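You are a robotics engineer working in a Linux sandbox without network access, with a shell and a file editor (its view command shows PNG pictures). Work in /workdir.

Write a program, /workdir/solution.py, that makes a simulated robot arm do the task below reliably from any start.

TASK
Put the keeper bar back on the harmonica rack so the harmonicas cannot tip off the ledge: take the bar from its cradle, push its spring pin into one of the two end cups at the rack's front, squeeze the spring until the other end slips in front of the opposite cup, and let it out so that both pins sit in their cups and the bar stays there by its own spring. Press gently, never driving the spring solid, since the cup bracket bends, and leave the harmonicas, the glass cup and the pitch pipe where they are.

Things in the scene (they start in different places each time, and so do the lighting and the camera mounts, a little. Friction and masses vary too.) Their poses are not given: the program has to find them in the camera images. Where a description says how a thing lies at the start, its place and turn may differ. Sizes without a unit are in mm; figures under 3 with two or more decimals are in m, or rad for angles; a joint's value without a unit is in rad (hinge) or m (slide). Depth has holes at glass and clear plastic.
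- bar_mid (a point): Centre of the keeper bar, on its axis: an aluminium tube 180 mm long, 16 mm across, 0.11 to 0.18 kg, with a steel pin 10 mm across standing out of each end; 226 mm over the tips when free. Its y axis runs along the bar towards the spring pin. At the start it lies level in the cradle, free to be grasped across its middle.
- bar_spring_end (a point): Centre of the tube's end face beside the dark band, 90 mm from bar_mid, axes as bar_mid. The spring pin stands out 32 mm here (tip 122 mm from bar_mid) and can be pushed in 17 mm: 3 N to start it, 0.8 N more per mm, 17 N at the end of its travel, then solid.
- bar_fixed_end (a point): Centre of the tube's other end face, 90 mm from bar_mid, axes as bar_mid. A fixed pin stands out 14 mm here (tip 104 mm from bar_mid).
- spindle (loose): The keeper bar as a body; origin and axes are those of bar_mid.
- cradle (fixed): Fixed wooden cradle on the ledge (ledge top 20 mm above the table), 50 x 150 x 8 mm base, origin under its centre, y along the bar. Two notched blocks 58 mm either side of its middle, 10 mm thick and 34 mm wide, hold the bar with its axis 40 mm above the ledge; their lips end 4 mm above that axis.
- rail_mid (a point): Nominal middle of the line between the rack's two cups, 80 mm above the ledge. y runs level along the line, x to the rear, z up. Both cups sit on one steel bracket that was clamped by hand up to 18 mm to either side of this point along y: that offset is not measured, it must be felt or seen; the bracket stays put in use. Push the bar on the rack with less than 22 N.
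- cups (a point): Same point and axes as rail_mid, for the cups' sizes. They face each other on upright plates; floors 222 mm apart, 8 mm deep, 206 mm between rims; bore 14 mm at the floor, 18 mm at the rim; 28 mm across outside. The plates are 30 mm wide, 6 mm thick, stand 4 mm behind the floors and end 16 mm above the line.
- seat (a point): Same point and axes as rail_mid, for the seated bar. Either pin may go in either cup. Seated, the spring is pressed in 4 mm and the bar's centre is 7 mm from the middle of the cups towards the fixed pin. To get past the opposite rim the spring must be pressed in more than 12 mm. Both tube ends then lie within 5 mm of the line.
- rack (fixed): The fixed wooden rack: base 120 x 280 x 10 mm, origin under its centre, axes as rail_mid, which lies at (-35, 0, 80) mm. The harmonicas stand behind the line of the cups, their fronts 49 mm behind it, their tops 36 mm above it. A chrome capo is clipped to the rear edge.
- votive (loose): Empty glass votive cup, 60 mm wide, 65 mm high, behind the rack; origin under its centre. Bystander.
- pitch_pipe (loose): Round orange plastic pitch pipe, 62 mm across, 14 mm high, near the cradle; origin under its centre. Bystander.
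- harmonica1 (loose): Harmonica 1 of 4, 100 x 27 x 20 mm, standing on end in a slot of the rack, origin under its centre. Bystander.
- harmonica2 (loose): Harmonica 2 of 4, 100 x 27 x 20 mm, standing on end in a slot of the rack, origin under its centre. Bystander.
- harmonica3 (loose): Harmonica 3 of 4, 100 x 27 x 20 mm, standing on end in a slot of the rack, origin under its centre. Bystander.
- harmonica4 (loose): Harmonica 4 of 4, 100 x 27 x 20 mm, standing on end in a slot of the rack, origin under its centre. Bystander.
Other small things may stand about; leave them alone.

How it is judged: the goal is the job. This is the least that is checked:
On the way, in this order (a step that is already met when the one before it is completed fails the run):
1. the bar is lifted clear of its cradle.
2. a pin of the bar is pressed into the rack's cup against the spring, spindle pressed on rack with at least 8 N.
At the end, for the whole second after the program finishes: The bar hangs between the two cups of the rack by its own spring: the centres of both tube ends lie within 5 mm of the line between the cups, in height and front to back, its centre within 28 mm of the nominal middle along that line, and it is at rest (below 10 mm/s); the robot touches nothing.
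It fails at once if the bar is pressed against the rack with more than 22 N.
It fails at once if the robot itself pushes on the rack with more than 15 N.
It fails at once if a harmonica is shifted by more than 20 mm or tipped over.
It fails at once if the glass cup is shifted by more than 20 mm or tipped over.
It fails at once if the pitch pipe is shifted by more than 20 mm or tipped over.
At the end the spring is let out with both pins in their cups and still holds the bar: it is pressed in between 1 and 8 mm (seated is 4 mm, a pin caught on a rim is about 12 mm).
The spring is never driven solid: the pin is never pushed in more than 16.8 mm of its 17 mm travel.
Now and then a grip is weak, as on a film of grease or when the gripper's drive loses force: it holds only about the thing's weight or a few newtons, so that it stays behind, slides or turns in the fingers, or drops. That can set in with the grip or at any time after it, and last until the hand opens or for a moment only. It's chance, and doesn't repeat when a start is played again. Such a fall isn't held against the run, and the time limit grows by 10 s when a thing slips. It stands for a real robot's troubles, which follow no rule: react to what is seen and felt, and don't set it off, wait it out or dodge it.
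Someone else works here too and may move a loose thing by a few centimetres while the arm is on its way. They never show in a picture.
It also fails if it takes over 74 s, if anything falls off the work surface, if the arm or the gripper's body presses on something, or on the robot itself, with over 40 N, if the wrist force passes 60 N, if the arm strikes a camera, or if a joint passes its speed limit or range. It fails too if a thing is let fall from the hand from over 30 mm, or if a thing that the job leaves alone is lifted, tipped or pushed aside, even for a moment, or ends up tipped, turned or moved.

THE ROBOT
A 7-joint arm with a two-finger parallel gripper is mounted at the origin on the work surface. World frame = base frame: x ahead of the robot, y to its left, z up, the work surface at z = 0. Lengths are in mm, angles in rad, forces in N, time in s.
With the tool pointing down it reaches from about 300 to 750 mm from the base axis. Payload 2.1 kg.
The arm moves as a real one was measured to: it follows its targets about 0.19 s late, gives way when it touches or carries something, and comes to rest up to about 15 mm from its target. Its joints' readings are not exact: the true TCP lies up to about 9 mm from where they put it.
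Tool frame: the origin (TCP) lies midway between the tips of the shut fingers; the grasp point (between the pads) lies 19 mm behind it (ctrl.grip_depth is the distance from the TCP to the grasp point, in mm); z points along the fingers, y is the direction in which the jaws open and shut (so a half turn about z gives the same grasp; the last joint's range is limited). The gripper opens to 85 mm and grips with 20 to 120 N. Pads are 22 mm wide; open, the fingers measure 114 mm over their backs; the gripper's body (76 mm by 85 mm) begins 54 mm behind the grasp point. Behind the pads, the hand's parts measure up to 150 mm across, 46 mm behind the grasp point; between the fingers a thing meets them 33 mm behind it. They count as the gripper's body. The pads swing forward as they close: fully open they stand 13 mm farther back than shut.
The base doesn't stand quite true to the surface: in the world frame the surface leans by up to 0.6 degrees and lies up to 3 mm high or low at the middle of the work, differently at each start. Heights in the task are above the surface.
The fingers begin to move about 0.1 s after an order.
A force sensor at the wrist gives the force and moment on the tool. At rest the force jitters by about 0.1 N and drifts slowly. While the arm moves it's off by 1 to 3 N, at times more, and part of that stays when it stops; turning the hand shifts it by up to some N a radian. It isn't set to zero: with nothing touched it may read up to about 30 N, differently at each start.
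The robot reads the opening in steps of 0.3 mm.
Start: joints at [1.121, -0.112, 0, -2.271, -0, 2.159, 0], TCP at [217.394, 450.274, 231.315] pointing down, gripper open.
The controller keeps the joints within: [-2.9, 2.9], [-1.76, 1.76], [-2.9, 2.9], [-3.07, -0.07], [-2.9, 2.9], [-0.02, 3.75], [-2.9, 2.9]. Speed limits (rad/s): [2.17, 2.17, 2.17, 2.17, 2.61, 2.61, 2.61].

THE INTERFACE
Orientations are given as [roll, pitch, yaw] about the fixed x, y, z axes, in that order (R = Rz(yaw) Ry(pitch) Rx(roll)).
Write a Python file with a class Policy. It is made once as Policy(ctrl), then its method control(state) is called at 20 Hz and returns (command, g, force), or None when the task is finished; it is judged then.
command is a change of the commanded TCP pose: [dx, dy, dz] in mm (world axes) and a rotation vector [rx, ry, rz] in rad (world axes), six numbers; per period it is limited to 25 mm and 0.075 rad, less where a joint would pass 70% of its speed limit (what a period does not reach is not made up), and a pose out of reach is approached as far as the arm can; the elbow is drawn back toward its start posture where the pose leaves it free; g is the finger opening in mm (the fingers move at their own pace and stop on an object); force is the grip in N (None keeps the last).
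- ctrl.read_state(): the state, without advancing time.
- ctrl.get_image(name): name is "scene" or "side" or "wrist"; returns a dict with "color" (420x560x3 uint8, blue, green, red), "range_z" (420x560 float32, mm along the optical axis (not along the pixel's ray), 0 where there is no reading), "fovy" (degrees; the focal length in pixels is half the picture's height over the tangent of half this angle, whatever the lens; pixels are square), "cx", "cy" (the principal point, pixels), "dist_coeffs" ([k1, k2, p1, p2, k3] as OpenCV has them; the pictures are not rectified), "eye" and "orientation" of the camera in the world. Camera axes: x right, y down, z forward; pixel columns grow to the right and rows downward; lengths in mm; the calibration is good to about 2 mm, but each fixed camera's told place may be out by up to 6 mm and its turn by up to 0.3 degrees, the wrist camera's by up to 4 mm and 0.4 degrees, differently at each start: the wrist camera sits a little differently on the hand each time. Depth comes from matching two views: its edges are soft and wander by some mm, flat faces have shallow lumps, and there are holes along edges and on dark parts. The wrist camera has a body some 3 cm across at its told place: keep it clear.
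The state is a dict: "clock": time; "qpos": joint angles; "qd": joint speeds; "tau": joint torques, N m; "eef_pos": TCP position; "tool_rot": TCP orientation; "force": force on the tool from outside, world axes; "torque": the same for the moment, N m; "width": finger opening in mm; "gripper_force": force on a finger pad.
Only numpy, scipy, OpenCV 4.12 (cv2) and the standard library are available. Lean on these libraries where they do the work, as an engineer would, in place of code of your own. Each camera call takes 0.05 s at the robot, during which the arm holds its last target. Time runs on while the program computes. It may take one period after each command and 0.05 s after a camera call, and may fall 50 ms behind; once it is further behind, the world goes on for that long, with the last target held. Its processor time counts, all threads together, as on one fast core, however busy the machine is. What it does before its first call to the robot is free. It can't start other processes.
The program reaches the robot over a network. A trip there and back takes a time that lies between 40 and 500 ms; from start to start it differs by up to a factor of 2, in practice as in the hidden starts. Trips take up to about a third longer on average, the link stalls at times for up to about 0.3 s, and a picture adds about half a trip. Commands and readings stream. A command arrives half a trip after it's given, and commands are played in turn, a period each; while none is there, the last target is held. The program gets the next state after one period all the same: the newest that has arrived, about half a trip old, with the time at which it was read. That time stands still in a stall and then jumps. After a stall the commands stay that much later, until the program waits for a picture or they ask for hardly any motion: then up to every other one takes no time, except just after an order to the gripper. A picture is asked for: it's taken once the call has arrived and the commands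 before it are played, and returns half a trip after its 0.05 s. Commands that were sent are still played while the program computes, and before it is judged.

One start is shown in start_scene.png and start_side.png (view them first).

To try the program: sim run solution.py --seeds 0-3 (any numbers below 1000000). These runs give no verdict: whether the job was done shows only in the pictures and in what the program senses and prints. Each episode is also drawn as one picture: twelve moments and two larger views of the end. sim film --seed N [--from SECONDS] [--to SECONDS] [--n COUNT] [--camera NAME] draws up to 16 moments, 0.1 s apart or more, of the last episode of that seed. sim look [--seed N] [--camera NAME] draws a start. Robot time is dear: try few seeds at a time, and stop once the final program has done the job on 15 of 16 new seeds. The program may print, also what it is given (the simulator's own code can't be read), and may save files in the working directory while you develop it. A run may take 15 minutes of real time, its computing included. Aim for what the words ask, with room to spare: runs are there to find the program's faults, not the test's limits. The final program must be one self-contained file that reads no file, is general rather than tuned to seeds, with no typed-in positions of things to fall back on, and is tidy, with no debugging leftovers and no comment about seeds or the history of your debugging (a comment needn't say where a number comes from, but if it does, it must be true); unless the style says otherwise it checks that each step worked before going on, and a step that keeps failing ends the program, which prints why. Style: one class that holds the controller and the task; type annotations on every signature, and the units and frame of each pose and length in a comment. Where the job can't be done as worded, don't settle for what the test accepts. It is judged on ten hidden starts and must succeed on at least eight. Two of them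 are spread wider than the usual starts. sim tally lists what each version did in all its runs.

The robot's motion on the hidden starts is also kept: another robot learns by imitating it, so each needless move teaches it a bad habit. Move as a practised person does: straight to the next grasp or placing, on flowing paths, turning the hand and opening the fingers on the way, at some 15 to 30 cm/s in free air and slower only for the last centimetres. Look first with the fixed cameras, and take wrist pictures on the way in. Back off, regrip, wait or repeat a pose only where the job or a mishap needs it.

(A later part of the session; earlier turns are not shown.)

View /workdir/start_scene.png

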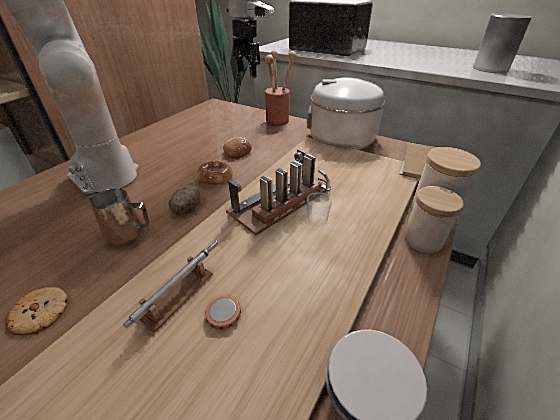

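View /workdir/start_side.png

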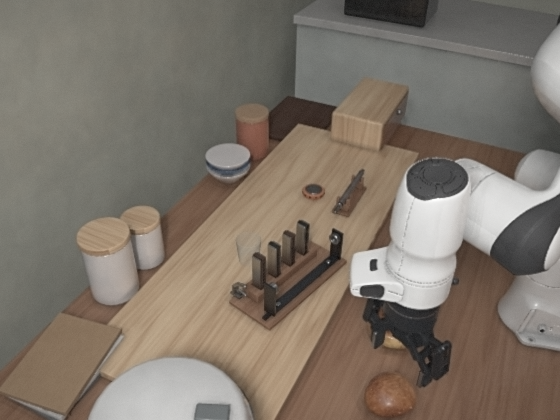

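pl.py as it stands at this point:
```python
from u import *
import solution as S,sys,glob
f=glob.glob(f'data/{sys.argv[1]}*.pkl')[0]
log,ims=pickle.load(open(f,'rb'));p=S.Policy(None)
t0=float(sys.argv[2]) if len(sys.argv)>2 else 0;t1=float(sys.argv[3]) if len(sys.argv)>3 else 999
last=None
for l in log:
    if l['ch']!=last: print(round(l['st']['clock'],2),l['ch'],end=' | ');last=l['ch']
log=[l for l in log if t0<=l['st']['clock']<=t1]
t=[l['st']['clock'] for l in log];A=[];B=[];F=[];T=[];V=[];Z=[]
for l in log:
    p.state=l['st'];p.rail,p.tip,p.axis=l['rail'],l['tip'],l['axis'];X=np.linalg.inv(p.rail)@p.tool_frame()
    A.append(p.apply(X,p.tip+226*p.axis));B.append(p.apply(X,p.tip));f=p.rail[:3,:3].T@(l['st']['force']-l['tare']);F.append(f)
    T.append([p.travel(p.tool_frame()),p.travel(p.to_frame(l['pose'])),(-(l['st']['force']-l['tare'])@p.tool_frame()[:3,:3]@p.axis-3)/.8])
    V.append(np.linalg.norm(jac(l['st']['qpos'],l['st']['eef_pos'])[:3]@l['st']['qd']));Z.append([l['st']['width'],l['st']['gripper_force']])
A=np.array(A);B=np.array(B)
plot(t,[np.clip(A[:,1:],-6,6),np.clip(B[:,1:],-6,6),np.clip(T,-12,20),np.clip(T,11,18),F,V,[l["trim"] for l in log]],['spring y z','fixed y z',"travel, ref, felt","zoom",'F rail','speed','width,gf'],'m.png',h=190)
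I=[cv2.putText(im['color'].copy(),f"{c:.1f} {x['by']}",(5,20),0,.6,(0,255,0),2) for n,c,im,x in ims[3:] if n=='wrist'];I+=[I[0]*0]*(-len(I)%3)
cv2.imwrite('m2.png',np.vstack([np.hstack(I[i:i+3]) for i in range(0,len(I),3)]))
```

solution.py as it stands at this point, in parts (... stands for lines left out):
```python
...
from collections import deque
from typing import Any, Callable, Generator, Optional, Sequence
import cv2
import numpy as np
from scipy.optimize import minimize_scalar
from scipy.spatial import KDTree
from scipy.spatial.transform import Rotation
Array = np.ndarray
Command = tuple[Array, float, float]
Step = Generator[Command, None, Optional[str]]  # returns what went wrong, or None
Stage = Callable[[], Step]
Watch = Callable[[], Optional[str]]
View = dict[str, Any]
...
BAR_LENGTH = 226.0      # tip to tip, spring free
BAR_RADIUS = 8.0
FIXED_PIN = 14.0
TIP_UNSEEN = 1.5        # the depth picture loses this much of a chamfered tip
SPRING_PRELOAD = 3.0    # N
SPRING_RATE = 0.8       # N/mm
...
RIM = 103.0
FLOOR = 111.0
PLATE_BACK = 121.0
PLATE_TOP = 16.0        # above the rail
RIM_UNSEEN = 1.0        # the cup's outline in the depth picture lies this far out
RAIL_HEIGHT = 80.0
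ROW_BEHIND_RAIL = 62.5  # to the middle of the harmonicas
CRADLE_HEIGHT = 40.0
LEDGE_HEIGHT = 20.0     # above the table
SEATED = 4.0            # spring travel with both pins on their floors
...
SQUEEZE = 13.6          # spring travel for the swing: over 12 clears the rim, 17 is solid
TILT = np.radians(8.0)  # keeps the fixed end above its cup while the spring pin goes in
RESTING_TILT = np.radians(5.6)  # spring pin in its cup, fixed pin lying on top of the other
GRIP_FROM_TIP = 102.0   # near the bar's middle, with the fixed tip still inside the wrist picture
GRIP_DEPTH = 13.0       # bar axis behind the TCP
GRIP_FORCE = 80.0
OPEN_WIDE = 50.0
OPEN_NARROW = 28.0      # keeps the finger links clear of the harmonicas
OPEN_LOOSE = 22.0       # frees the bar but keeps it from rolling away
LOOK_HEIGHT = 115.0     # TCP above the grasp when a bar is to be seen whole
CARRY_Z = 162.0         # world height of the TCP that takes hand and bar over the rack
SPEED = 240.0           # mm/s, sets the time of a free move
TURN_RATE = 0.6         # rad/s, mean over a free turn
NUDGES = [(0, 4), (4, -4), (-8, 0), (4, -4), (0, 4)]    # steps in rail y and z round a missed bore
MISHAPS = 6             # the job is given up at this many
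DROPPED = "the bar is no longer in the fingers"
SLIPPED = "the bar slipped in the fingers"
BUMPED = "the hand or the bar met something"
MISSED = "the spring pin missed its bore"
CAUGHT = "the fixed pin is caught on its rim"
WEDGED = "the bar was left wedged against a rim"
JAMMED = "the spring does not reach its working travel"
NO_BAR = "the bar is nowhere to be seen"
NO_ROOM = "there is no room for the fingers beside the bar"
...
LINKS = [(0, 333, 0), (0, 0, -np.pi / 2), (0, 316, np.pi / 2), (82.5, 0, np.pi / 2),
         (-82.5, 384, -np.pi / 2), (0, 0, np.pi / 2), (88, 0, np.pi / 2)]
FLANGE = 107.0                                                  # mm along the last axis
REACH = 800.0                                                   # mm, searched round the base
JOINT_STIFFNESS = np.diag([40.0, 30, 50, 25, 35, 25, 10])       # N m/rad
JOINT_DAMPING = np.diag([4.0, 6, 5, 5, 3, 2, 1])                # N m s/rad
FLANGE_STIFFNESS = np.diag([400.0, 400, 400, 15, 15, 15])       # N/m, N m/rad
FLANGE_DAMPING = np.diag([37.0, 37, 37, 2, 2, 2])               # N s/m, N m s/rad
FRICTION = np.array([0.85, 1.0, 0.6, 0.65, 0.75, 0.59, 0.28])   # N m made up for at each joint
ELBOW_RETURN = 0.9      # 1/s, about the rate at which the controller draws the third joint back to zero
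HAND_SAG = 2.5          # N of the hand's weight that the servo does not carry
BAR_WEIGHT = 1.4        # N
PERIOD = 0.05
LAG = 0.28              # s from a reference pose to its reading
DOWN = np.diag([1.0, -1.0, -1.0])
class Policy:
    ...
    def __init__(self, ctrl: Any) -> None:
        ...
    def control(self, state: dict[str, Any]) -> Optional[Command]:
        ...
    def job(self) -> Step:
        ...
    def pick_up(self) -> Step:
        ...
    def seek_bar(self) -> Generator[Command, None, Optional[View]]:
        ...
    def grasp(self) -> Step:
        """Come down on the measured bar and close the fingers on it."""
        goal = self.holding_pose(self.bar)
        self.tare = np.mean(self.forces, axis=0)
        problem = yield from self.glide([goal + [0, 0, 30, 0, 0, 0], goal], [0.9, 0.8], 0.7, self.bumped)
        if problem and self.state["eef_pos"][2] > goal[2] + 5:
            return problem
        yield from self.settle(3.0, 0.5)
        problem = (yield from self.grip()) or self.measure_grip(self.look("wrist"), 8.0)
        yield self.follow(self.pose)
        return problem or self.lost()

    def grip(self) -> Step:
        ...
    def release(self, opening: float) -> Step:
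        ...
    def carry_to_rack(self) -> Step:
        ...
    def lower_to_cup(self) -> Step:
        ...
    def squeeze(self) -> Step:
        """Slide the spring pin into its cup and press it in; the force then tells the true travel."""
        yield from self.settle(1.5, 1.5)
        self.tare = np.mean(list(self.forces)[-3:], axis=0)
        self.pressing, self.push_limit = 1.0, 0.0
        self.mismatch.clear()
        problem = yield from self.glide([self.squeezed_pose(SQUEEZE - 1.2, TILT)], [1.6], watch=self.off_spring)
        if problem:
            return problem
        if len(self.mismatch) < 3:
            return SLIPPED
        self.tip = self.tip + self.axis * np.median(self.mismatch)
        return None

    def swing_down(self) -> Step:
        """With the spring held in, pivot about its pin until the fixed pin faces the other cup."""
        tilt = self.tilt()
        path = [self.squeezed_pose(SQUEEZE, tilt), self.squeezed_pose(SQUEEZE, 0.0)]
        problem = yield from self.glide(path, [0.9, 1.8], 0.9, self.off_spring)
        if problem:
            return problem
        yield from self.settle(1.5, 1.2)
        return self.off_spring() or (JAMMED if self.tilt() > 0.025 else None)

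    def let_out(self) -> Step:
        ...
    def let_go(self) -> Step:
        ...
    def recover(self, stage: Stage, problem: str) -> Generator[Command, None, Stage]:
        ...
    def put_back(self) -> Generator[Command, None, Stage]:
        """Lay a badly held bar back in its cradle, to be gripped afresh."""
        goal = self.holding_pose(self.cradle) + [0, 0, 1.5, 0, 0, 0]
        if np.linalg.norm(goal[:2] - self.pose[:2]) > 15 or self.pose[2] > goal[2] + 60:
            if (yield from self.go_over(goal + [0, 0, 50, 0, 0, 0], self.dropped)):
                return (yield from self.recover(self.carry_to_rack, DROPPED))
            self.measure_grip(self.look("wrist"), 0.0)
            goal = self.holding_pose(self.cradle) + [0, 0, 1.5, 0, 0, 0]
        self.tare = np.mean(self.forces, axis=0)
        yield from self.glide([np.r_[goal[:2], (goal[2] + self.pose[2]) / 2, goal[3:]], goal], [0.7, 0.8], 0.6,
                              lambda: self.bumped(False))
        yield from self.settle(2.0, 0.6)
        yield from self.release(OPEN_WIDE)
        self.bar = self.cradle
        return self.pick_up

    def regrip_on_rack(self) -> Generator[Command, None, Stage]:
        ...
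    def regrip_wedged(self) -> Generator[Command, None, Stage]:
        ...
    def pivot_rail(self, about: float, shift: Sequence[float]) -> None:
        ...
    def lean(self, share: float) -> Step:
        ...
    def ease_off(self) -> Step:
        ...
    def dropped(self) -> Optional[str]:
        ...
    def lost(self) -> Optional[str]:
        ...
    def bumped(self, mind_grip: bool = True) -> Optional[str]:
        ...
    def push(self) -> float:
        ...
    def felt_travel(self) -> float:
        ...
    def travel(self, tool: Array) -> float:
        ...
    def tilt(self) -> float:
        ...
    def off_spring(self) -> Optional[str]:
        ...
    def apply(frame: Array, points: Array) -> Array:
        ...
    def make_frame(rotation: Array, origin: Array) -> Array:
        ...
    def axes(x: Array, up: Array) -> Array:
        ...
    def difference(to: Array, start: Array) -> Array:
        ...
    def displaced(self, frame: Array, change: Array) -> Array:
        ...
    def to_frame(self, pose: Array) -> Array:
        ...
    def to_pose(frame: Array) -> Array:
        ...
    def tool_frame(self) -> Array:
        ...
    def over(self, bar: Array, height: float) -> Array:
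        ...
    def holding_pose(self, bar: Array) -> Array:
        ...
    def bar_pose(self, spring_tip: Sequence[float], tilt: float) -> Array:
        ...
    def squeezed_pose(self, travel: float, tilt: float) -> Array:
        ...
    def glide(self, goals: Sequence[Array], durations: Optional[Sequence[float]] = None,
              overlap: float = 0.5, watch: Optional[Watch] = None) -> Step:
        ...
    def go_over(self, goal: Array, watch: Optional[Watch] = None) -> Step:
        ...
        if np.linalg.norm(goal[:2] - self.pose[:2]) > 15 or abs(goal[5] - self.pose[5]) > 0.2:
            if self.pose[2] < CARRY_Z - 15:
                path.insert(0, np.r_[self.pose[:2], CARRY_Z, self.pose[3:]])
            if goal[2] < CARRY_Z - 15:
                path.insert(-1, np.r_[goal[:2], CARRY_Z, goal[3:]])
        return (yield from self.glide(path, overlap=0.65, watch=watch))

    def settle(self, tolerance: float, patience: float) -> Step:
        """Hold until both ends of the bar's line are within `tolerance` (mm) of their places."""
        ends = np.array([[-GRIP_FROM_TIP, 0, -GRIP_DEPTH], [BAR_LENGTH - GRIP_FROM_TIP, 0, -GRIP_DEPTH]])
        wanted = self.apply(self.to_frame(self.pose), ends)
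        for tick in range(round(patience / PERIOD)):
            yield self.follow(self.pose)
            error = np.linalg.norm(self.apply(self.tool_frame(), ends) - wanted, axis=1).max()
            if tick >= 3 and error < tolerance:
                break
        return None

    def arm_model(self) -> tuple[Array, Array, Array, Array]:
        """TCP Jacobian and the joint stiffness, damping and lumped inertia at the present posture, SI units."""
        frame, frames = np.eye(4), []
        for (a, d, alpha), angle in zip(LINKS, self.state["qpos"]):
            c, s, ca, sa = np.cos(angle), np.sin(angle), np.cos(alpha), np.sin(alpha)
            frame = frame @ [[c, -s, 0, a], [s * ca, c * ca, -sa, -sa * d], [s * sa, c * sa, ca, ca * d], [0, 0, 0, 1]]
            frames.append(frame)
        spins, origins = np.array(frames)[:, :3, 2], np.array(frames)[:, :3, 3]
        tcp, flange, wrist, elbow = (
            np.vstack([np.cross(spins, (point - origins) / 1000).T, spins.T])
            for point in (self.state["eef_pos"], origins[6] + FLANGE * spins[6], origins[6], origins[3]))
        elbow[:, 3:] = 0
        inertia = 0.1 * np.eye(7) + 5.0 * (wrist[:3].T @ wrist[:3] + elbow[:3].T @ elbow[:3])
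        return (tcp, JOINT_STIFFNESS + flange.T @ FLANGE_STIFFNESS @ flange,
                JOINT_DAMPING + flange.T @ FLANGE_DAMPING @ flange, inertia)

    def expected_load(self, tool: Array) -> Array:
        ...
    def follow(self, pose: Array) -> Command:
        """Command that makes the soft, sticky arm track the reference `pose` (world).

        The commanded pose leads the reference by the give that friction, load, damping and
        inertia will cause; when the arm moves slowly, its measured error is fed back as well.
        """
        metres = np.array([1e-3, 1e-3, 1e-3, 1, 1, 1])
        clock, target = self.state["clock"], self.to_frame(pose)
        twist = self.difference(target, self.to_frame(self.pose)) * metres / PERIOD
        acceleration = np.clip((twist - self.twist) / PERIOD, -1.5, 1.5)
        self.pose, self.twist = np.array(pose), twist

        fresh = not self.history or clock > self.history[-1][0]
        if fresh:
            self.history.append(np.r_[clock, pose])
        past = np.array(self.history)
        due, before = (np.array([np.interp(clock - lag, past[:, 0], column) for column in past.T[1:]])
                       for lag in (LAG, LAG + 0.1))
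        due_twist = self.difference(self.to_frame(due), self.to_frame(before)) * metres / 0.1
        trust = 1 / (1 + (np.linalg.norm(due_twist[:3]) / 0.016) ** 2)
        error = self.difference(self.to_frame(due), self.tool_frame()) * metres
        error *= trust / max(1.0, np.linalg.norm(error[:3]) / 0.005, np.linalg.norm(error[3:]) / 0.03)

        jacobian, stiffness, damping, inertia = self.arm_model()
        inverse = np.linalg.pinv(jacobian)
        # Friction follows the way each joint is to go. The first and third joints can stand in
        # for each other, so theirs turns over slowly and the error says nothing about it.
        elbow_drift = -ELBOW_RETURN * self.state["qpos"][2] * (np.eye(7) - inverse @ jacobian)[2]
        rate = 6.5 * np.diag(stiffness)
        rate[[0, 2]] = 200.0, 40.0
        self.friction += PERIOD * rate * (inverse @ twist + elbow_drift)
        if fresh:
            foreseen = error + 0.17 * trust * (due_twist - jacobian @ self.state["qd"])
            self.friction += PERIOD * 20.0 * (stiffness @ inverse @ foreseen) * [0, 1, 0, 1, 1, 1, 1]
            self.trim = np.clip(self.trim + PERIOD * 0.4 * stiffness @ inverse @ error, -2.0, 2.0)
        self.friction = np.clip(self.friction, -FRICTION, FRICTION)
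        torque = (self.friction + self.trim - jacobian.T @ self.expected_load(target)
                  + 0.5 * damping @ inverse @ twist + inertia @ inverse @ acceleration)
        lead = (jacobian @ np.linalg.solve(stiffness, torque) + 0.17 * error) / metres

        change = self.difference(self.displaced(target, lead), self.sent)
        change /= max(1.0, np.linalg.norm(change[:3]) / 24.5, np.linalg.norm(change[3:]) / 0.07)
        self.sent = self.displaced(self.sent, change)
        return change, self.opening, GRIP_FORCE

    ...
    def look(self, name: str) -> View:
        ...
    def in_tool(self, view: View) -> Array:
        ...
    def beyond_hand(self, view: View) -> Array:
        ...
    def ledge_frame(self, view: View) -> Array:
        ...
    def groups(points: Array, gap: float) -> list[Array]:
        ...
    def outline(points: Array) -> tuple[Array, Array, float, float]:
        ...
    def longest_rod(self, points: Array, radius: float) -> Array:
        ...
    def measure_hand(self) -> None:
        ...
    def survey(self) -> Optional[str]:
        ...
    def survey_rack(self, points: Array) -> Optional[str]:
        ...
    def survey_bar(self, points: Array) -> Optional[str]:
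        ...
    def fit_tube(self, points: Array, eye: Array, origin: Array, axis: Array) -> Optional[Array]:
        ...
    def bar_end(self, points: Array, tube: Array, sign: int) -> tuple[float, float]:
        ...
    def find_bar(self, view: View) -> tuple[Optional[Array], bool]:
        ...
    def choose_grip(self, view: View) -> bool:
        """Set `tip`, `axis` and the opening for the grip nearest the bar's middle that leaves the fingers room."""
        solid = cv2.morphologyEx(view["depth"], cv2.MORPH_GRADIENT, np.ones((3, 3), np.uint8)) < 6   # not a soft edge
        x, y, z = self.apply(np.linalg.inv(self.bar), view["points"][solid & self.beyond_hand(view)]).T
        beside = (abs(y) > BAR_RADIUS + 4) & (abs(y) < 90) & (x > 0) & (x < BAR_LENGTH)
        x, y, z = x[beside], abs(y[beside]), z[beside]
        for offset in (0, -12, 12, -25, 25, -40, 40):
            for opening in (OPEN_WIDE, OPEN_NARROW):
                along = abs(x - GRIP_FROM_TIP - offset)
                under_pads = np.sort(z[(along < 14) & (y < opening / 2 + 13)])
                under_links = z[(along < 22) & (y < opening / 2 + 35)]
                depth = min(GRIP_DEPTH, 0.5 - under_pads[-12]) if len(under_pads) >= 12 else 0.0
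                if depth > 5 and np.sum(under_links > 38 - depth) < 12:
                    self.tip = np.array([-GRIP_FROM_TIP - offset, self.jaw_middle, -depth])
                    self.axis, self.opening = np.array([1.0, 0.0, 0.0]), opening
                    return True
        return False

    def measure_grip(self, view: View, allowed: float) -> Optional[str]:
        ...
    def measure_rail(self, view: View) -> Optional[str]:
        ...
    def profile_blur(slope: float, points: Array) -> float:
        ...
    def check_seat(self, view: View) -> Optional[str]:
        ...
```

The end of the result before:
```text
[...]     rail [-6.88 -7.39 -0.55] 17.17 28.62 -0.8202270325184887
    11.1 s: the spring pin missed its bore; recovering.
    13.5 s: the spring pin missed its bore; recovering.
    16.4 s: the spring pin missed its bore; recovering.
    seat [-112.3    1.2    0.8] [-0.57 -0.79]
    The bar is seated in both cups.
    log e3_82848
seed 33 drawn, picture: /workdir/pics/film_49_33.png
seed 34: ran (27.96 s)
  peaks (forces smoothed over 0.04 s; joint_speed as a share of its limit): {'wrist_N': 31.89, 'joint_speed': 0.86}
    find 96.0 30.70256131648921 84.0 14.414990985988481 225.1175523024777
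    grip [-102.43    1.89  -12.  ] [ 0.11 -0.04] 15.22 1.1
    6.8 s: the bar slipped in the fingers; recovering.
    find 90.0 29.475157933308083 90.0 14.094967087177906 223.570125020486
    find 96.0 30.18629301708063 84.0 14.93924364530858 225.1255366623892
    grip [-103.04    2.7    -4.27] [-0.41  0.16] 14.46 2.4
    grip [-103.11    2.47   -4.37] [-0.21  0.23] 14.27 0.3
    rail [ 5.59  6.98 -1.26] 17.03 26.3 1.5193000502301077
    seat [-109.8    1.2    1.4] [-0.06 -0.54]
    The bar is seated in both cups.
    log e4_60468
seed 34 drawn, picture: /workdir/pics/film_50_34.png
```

```bash
cd /workdir; python3 pl.py e1_ 4; cp m2.png m3.png; echo; python3 pl.py e4_ 4; cp m2.png m4.png; cp m.png m5.png; echo; python3 pl.py e2_ 9
```

View /workdir/m3.png

View /workdir/m4.png

View /workdir/m.png

View /workdir/m2.png

```text
0.0 pick_up/seek_bar/go_over/glide | 2.74 pick_up/grasp/glide | 4.03 pick_up/grasp/settle | 4.22 pick_up/grasp/grip | 4.68 pick_up/grasp | 4.87 carry_to_rack/carry_to_rack/go_over/glide | 6.47 recover/put_back/go_over/glide | 6.92 recover/put_back/recover/release | 7.47 pick_up/seek_bar/go_over/glide | 11.21  | 
0.0 pick_up/seek_bar/go_over/glide | 3.98 pick_up/grasp/glide | 5.28 pick_up/grasp/settle | 5.78 pick_up/grasp/grip | 6.42 pick_up/grasp | 6.8 recover/put_back/glide | 7.85 recover/put_back/settle | 8.45 recover/put_back/release | 8.76 pick_up/seek_bar/go_over/glide | 12.08 pick_up/grasp/glide | 13.37 pick_up/grasp/settle | 13.78 pick_up/grasp/grip | 14.22 pick_up/grasp | 14.41 carry_to_rack/carry_to_rack/go_over/glide | 17.61 lower_to_cup/glide | 19.39 squeeze/settle | 20.11 squeeze/glide | 21.7 swing_down/glide | 23.6 swing_down/settle | 23.81 let_out/glide | 24.8 let_out/lean | 25.2 let_go/release | 25.5 let_go/glide | 26.5  | 
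0.0 pick_up/seek_bar/go_over/glide | 2.93 pick_up/grasp/glide | 4.25 pick_up/grasp/settle | 4.49 pick_up/grasp/grip | 4.94 pick_up/grasp | 5.14 carry_to_rack/carry_to_rack/go_over/glide | 7.8 lower_to_cup/glide | 9.59 squeeze/settle | 11.05 squeeze/glide | 12.5 recover/regrip_on_rack | 13.0 recover/regrip_on_rack/glide | 14.19 recover/regrip_on_rack/settle | 14.45 recover/regrip_on_rack/release | 14.7 recover/regrip_on_rack/settle | 14.9 recover/regrip_on_rack/grip | 15.14 recover/regrip_on_rack/glide | 16.01 squeeze/settle | 17.5 squeeze/glide | 19.09 swing_down/glide | 21.01 swing_down/settle | 21.26 let_out/glide | 22.26 let_out/lean | 22.66 let_go/release | 23.16 let_go/glide | 24.11  |
```

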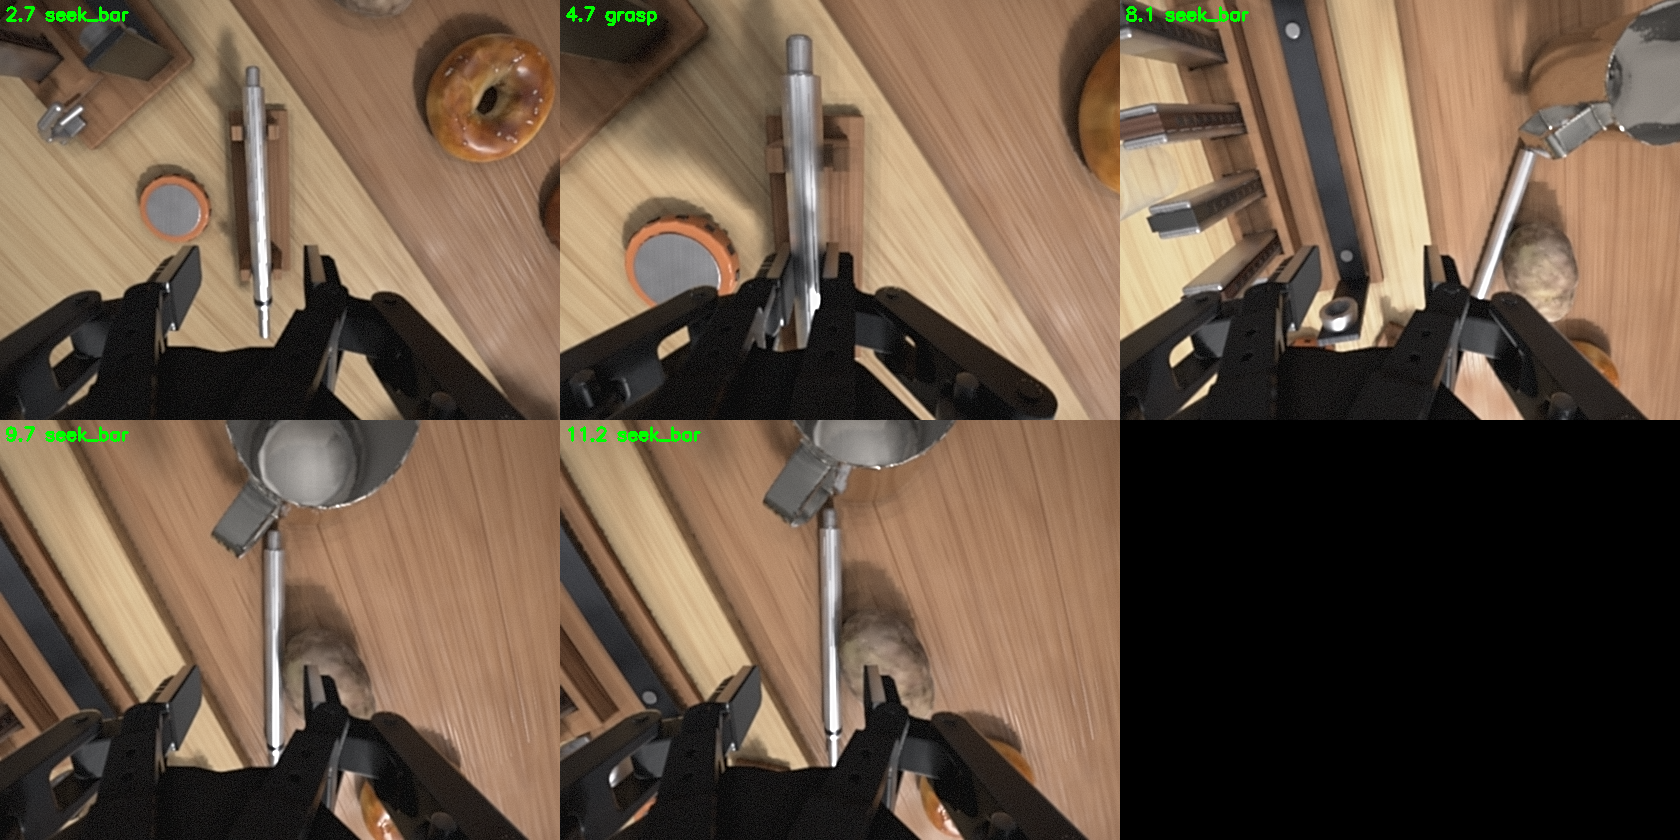

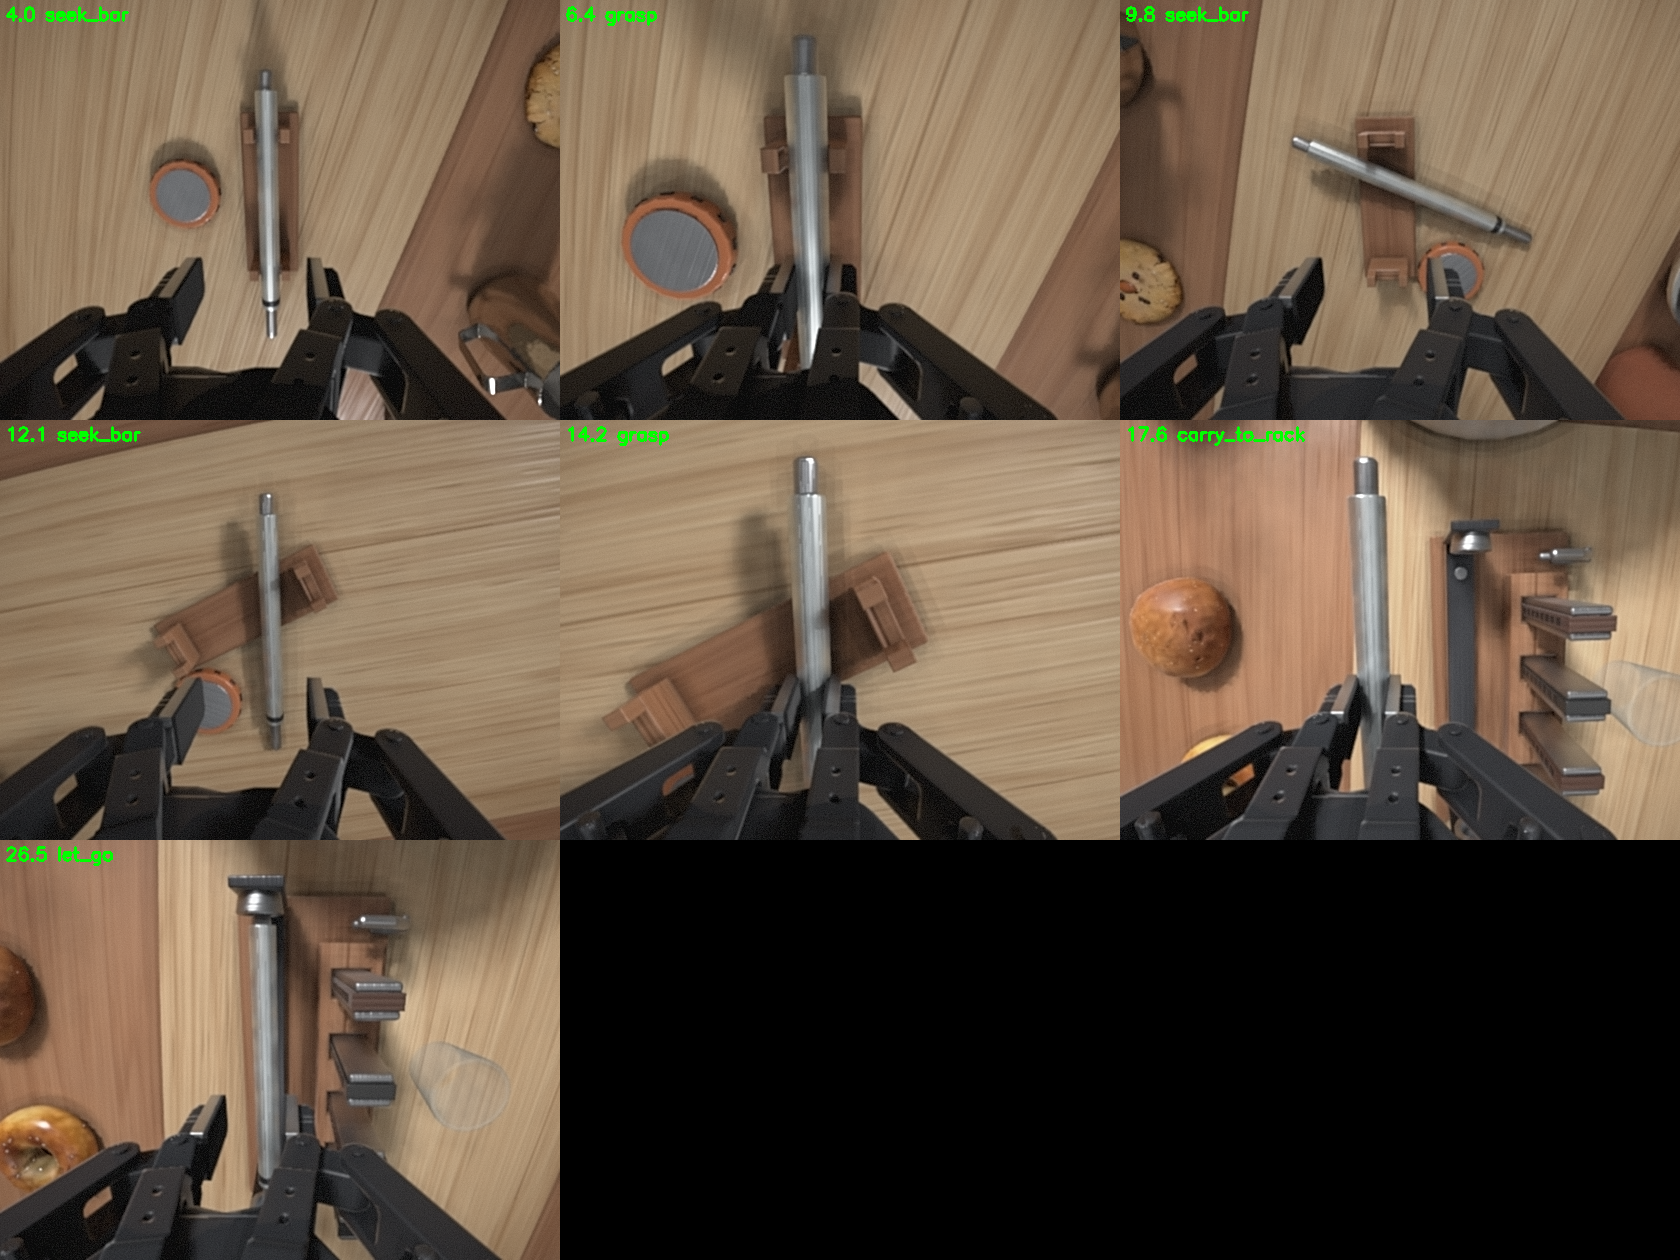

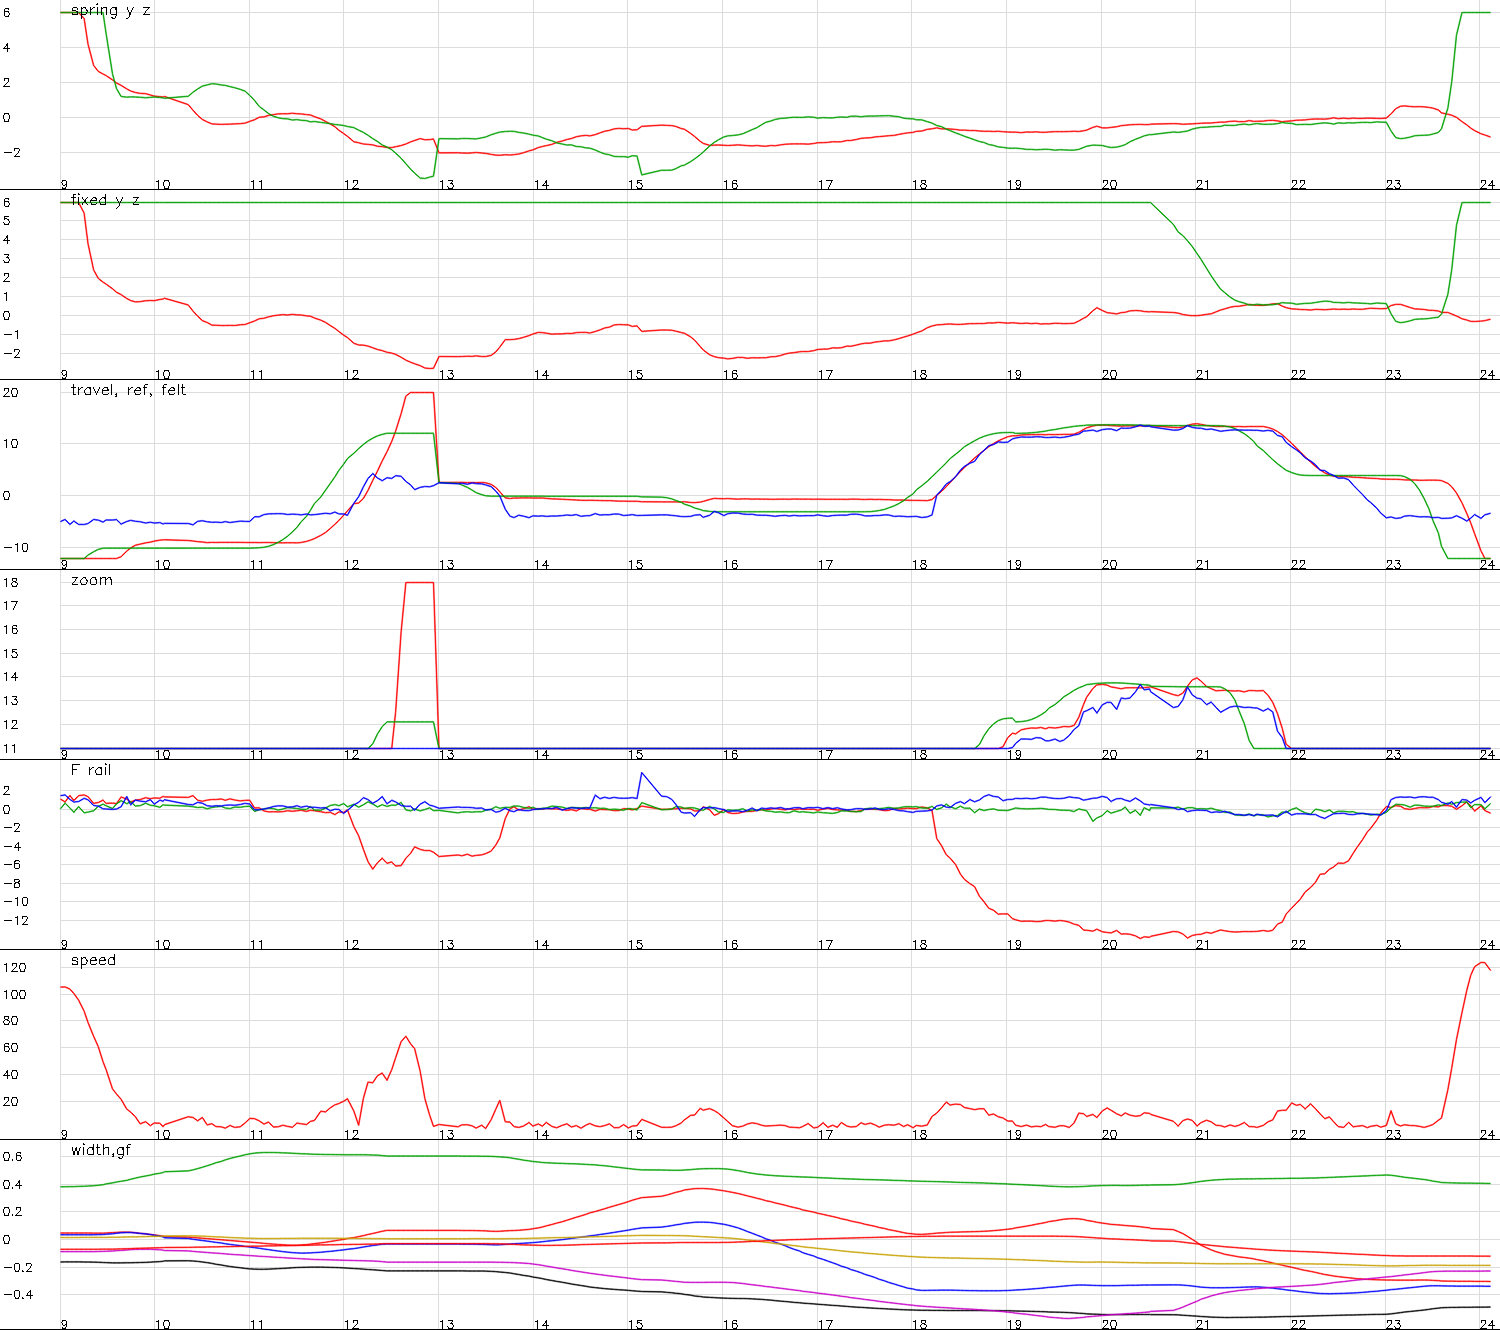

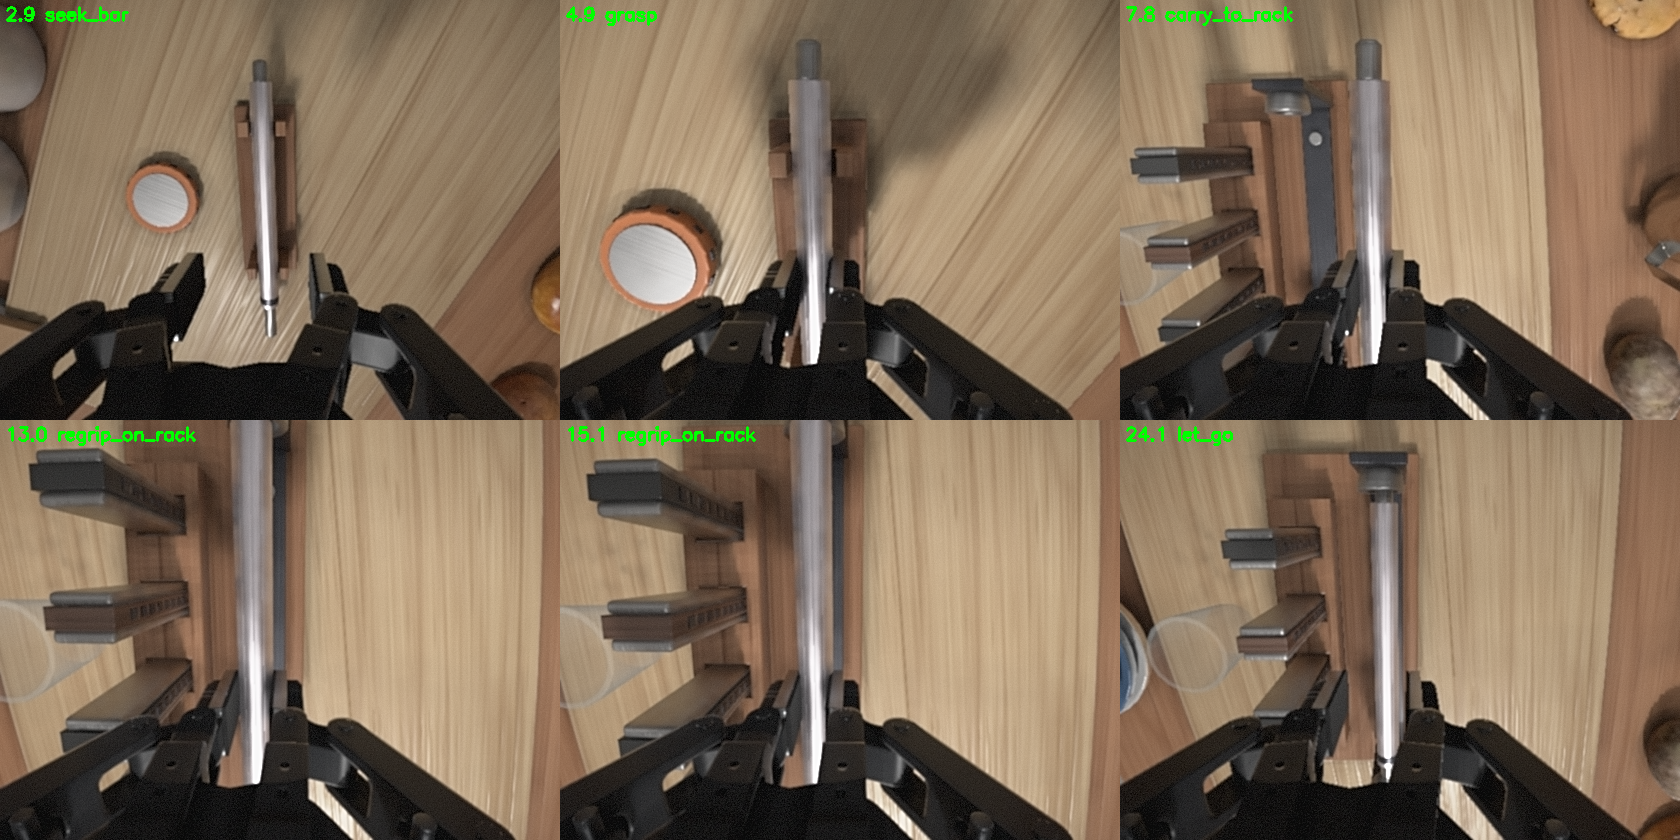

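```bash
cd /workdir; python3 - <<'E'
s=open('solution.py').read()
def R(a,b):
    global s
    assert a in s,a
    s=s.replace(a,b)
def B(a,b,new):
    global s
    i=s.index(a);j=s.index(b,i);s=s[:i]+new+s[j:]
R("(0, -12, 12, -25, 25, -40, 40)","(0, -12, 12, -25, 25, -40, 40, -52, -62, 52)")
R("                if depth > 5 and np.sum(under_links > 38 - depth) < 12:","                under_body = z[(along < 45) & (y < 80)]\n                if depth > 5 and np.sum(under_links > 38 - depth) + np.sum(under_body > 58 - depth) < 12:")
R("> 15 or self.pose[2] > goal[2] + 60:","> 15 or abs(goal[5] - self.pose[5]) > 0.2 or self.pose[2] > goal[2] + 60:")
B("    def settle(","    def arm_model",'''    def settle(self, tolerance: float, patience: float) -> Step:
        """Hold until both ends of the bar lie within `tolerance` (mm) of its line, for `patience` (s) at most."""
        ends = self.tip + np.outer([0.0, BAR_LENGTH], self.axis)
        to_wanted = np.linalg.inv(self.to_frame(self.pose))
        for tick in range(round(patience / PERIOD)):
            yield self.follow(self.pose)
            errors = self.apply(to_wanted @ self.tool_frame(), ends) - ends
            if tick >= 2 and np.linalg.norm(errors[:, 1:], axis=1).max() < tolerance:
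                break
        return None

''')
R("self.settle(3.0, 0.5)","self.settle(4.0, 0.4)");R("self.settle(1.5, 1.5)","self.settle(2.0, 1.5)");R("self.settle(1.5, 1.2)","self.settle(2.0, 1.2)")
R("PERIOD * 0.4 * stiffness","PERIOD * 0.6 * stiffness")
open('solution.py','w').write(s)
E
. fn.sh; f f1 caught x 1.57 35; f f2 grease swing 0.3 36; f f3 grease swing 1.15 37; f f4 grease let_out 0 38; f f5 weak carry 1.3 39; f f6 drop carry 1.3 40; f f7 grease carry 0 41;  f f8 flip x 0 42; cat out_f?.txt | grep -v drawn
```

```text
seed 35: ran (32.87 s)
  peaks (forces smoothed over 0.04 s; joint_speed as a share of its limit): {'wrist_N': 14.27, 'joint_speed': 0.49}
    find 96.0 29.996870177812042 84.0 14.27932006391913 224.27619024173117
    grip [-102.23    0.2   -11.78] [-0.43  0.17] 15.46 1.5
    grip [-101.81    0.2   -11.98] [-0.5   0.28] 14.12 0.5
    rail [ 4.13  1.6  -0.51] 17.28 29.09 0.4044105028055488
    15.3 s: the fixed pin is caught on its rim; recovering.
    20.2 s: the fixed pin is caught on its rim; recovering.
    25.0 s: the fixed pin is caught on its rim; recovering.
    seat [-114.     1.9   -3.6] [-0.47  0.89]
    The bar is seated in both cups.
    log f1_80801
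seed 36: ran (24.63 s)
  peaks (forces smoothed over 0.04 s; joint_speed as a share of its limit): {'wrist_N': 14.43, 'joint_speed': 0.44}
    find 96.0 31.13628868033956 84.0 13.503815830847088 224.64010451118665
    grip [-102.8    -1.41  -12.48] [0.15 0.3 ] 14.99 1.0
    grip [-102.76   -1.36  -12.68] [0.14 0.34] 16.2 0.2
    rail [-2.14 -3.28 -0.53] 17.67 28.87 -0.005180902941725858
    FAULT at 12.64
    13.0 s: the bar slipped in the fingers; recovering.
    grip [-113.1    -2.41  -11.26] [0.61 1.37] 1.06 12.3
    grip [-128.23   -2.17  -10.09] [0.41 1.44] 14.47 1.6
    seat [-1.133e+02 -1.000e-01  0.000e+00] [ 0.17 -0.02]
    The bar is seated in both cups.
    log f2_73653
seed 37: ran (24.47 s)
  peaks (forces smoothed over 0.04 s; joint_speed as a share of its limit): {'wrist_N': 14.29, 'joint_speed': 0.42}
    find 96.0 29.00778869393264 86.0 13.516527330620818 224.52431602455346
    grip [-101.65    2.    -11.6 ] [-0.46  0.16] 13.99 1.6
    grip [-101.18    2.02  -11.6 ] [-0.45  0.14] 14.97 0.5
    rail [-4.11  3.5  -0.61] 18.03 29.29 0.27051397577854447
    FAULT at 12.22
    12.5 s: the bar slipped in the fingers; recovering.
    grip [-1.2121e+02  1.0000e-01 -2.0790e+01] [0.6  3.08] 14.0 23.5
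    seat [-105.9    3.1    9.3] [-0.88 -2.76]
    15.2 s: the bar was left wedged against a rim; recovering.
    grip [-100.91    1.9   -10.94] [-0.39 -0.55] 14.0 2.4
    seat [-113.9    2.6    1.4] [-0.73 -0.66]
    The bar is seated in both cups.
    log f3_86309
seed 38: ran (37.3 s)
  peaks (forces smoothed over 0.04 s; joint_speed as a share of its limit): {'wrist_N': 14.18, 'joint_speed': 0.47}
    find 90.0 31.767868360095292 90.0 14.28348735850355 226.05135571859884
    grip [-101.89   -0.71  -11.94] [0.18 0.08] 14.89 1.1
    grip [-101.92   -0.61  -17.03] [0.09 3.54] 16.0 5.1
    8.8 s: the bar slipped in the fingers; recovering.
    grip [-102.32   -0.59  -16.95] [0.04 3.52] 15.29 0.4
    find 92.0 31.188618223872368 90.0 13.037042379057226 226.2256606029296
    grip [-100.68   -0.71  -12.13] [ 0.17 -0.18] 15.23 1.6
    grip [-100.61   -0.67  -12.57] [0.17 0.14] 14.72 0.4
    rail [ 3.1  -7.61 -0.06] 16.81 29.8 -0.5476993341784445
    FAULT at 24.38
    25.8 s: the fixed pin is caught on its rim; recovering.
    27.2 s: the bar slipped in the fingers; recovering.
    grip [-119.77   -2.    -10.22] [0.77 0.17] 14.0 21.0
    seat [-113.6    0.5   -6.9] [-0.41  1.45]
    30.0 s: the bar was left wedged against a rim; recovering.
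    grip [-88.13  -0.75 -11.89] [ 0.33 -0.25] 6.48 13.9
    33.0 s: the bar slipped in the fingers; recovering.
    grip [-94.28  -0.68 -12.37] [0.12 0.2 ] 12.52 8.5
    seat [-113.5   -0.8   -6.7] [-0.12  1.43]
    Stopped: the bar was left wedged against a rim.
    log f4_51527
seed 39: ran (26.38 s)
  peaks (forces smoothed over 0.04 s; joint_speed as a share of its limit): {'wrist_N': 15.04, 'joint_speed': 0.5}
    find 94.0 28.37021360985601 88.0 14.498388096451023 224.86860170630703
    grip [-102.3    -0.96  -11.83] [-0.27  0.14] 14.89 1.2
    FAULT at 5.83
    6.3 s: the bar slipped in the fingers; recovering.
    grip [-101.97   -1.09  -12.47] [-0.17  0.36] 14.81 0.7
    find 94.0 28.266862045862027 88.0 14.245914024968428 224.51277607083045
    grip [-102.94   -1.49  -12.18] [ 0.21 -0.03] 15.14 1.3
    grip [-102.72   -1.1   -12.32] [-0.23  0.07] 14.93 0.5
    rail [-8.13  1.83 -0.39] 17.35 28.85 0.11681378946453924
    seat [-115.     0.3   -0. ] [-0.16 -0.61]
    The bar is seated in both cups.
    log f5_78456
seed 40: ran (25.09 s)
  peaks (forces smoothed over 0.04 s; joint_speed as a share of its limit): {'wrist_N': 14.63, 'joint_speed': 0.28}
    find 100.0 31.29776835470551 82.0 14.118651645569571 227.41642000027508
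    grip [-101.45    3.29  -12.21] [-0.22 -0.02] 14.82 1.0
    FAULT at 6.6
    7.1 s: the bar slipped in the fingers; recovering.
    find 68.0 -0.34191278857795737 58.0 14.953505036570178 140.61159224799223
    find 0.0 0.0 0.0 0.0 0.0
    find 92.0 -0.3259723758486075 82.0 15.688087879635788 189.36211550378718
    find 96.0 24.00840267279648 86.0 15.014446604373845 221.02284927717034
    grip [-103.73    3.61   -2.79] [-0.52  0.1 ] 14.46 4.1
    grip [-103.4     3.51   -2.82] [-0.27  0.1 ] 15.15 0.3
    rail [-3.97 -9.52 -0.18] 17.44 29.21 1.7463058143696009
    seat [-112.8    1.3    0.2] [-0.54 -0.4 ]
    The bar is seated in both cups.
    log f6_89044
seed 41: ran (44.08 s)
  peaks (forces smoothed over 0.04 s; joint_speed as a share of its limit): {'wrist_N': 14.34, 'joint_speed': 0.52}
    find 90.0 30.668126930909352 90.0 13.78515772966199 224.45328466057134
    grip [-102.74    0.29  -11.84] [0.01 0.02] 14.93 1.4
    FAULT at 6.52
    grip [-102.72    0.23  -12.73] [-0.01  0.37] 15.42 0.9
    rail [ 1.75 -2.46 -0.54] 17.88 29.53 -0.27051397577854475
    12.1 s: the bar slipped in the fingers; recovering.
    grip [-115.26   -0.3    -2.41] [ 0.34 -1.76] 0.52 16.3
    grip [-1.2867e+02 -3.0000e-01 -2.0000e-02] [ 0.26 -1.88] 13.66 2.0
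    17.1 s: the bar is no longer in the fingers; recovering.
    find 84.0 0.9492720609288341 88.0 15.035550642994565 187.98482270392338
    find 94.0 26.464021147985378 90.0 14.318187901897602 224.78220904988297
    grip [-100.34   -0.14  -14.28] [ 0.23 -0.27] 15.3 2.2
    grip [-100.33   -2.26  -29.43] [1.57 8.94] 14.74 15.3
    23.0 s: the bar slipped in the fingers; recovering.
    grip [-99.16   0.27 -32.98] [-1.00e-02  1.22e+01] 14.99 4.5
    find 96.0 28.915860775510907 86.0 13.786332270705998 224.7021930462169
    grip [-102.43    0.66  -12.5 ] [-0.26 -0.26] 15.67 0.7
    grip [-102.34    0.72  -12.9 ] [-0.31 -0.02] 15.16 0.4
    rail [-0.48  0.51 -0.47] 17.32 29.09 0.2143423053833489
    seat [-112.     0.2    0.7] [-0.43 -0.83]
    The bar is seated in both cups.
    log f7_55489
seed 42: ran (29.92 s)
  peaks (forces smoothed over 0.04 s; joint_speed as a share of its limit): {'wrist_N': 13.89, 'joint_speed': 0.51}
    find 92.0 32.80257555091214 86.0 15.475390161223118 226.27796571213526
    grip [-101.09    2.    -11.  ] [-0.19  0.14] 15.46 2.2
    5.5 s: the bar slipped in the fingers; recovering.
    grip [-100.77    2.37  -20.88] [-0.29  8.02] 14.66 9.9
    find 92.0 30.04211282857267 88.0 15.536962296585955 225.57907512515862
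    grip [-103.6     2.88  -13.24] [-0.58  0.56] 13.86 1.9
    grip [-103.33    2.76  -13.19] [-0.45  0.49] 15.59 0.3
    rail [ 7.1  -0.3  -1.06] 17.11 27.76 -0.5215148907807257
    seat [-110.7    1.4    1. ] [-0.33 -0.57]
    The bar is seated in both cups.
    log f8_65474
```

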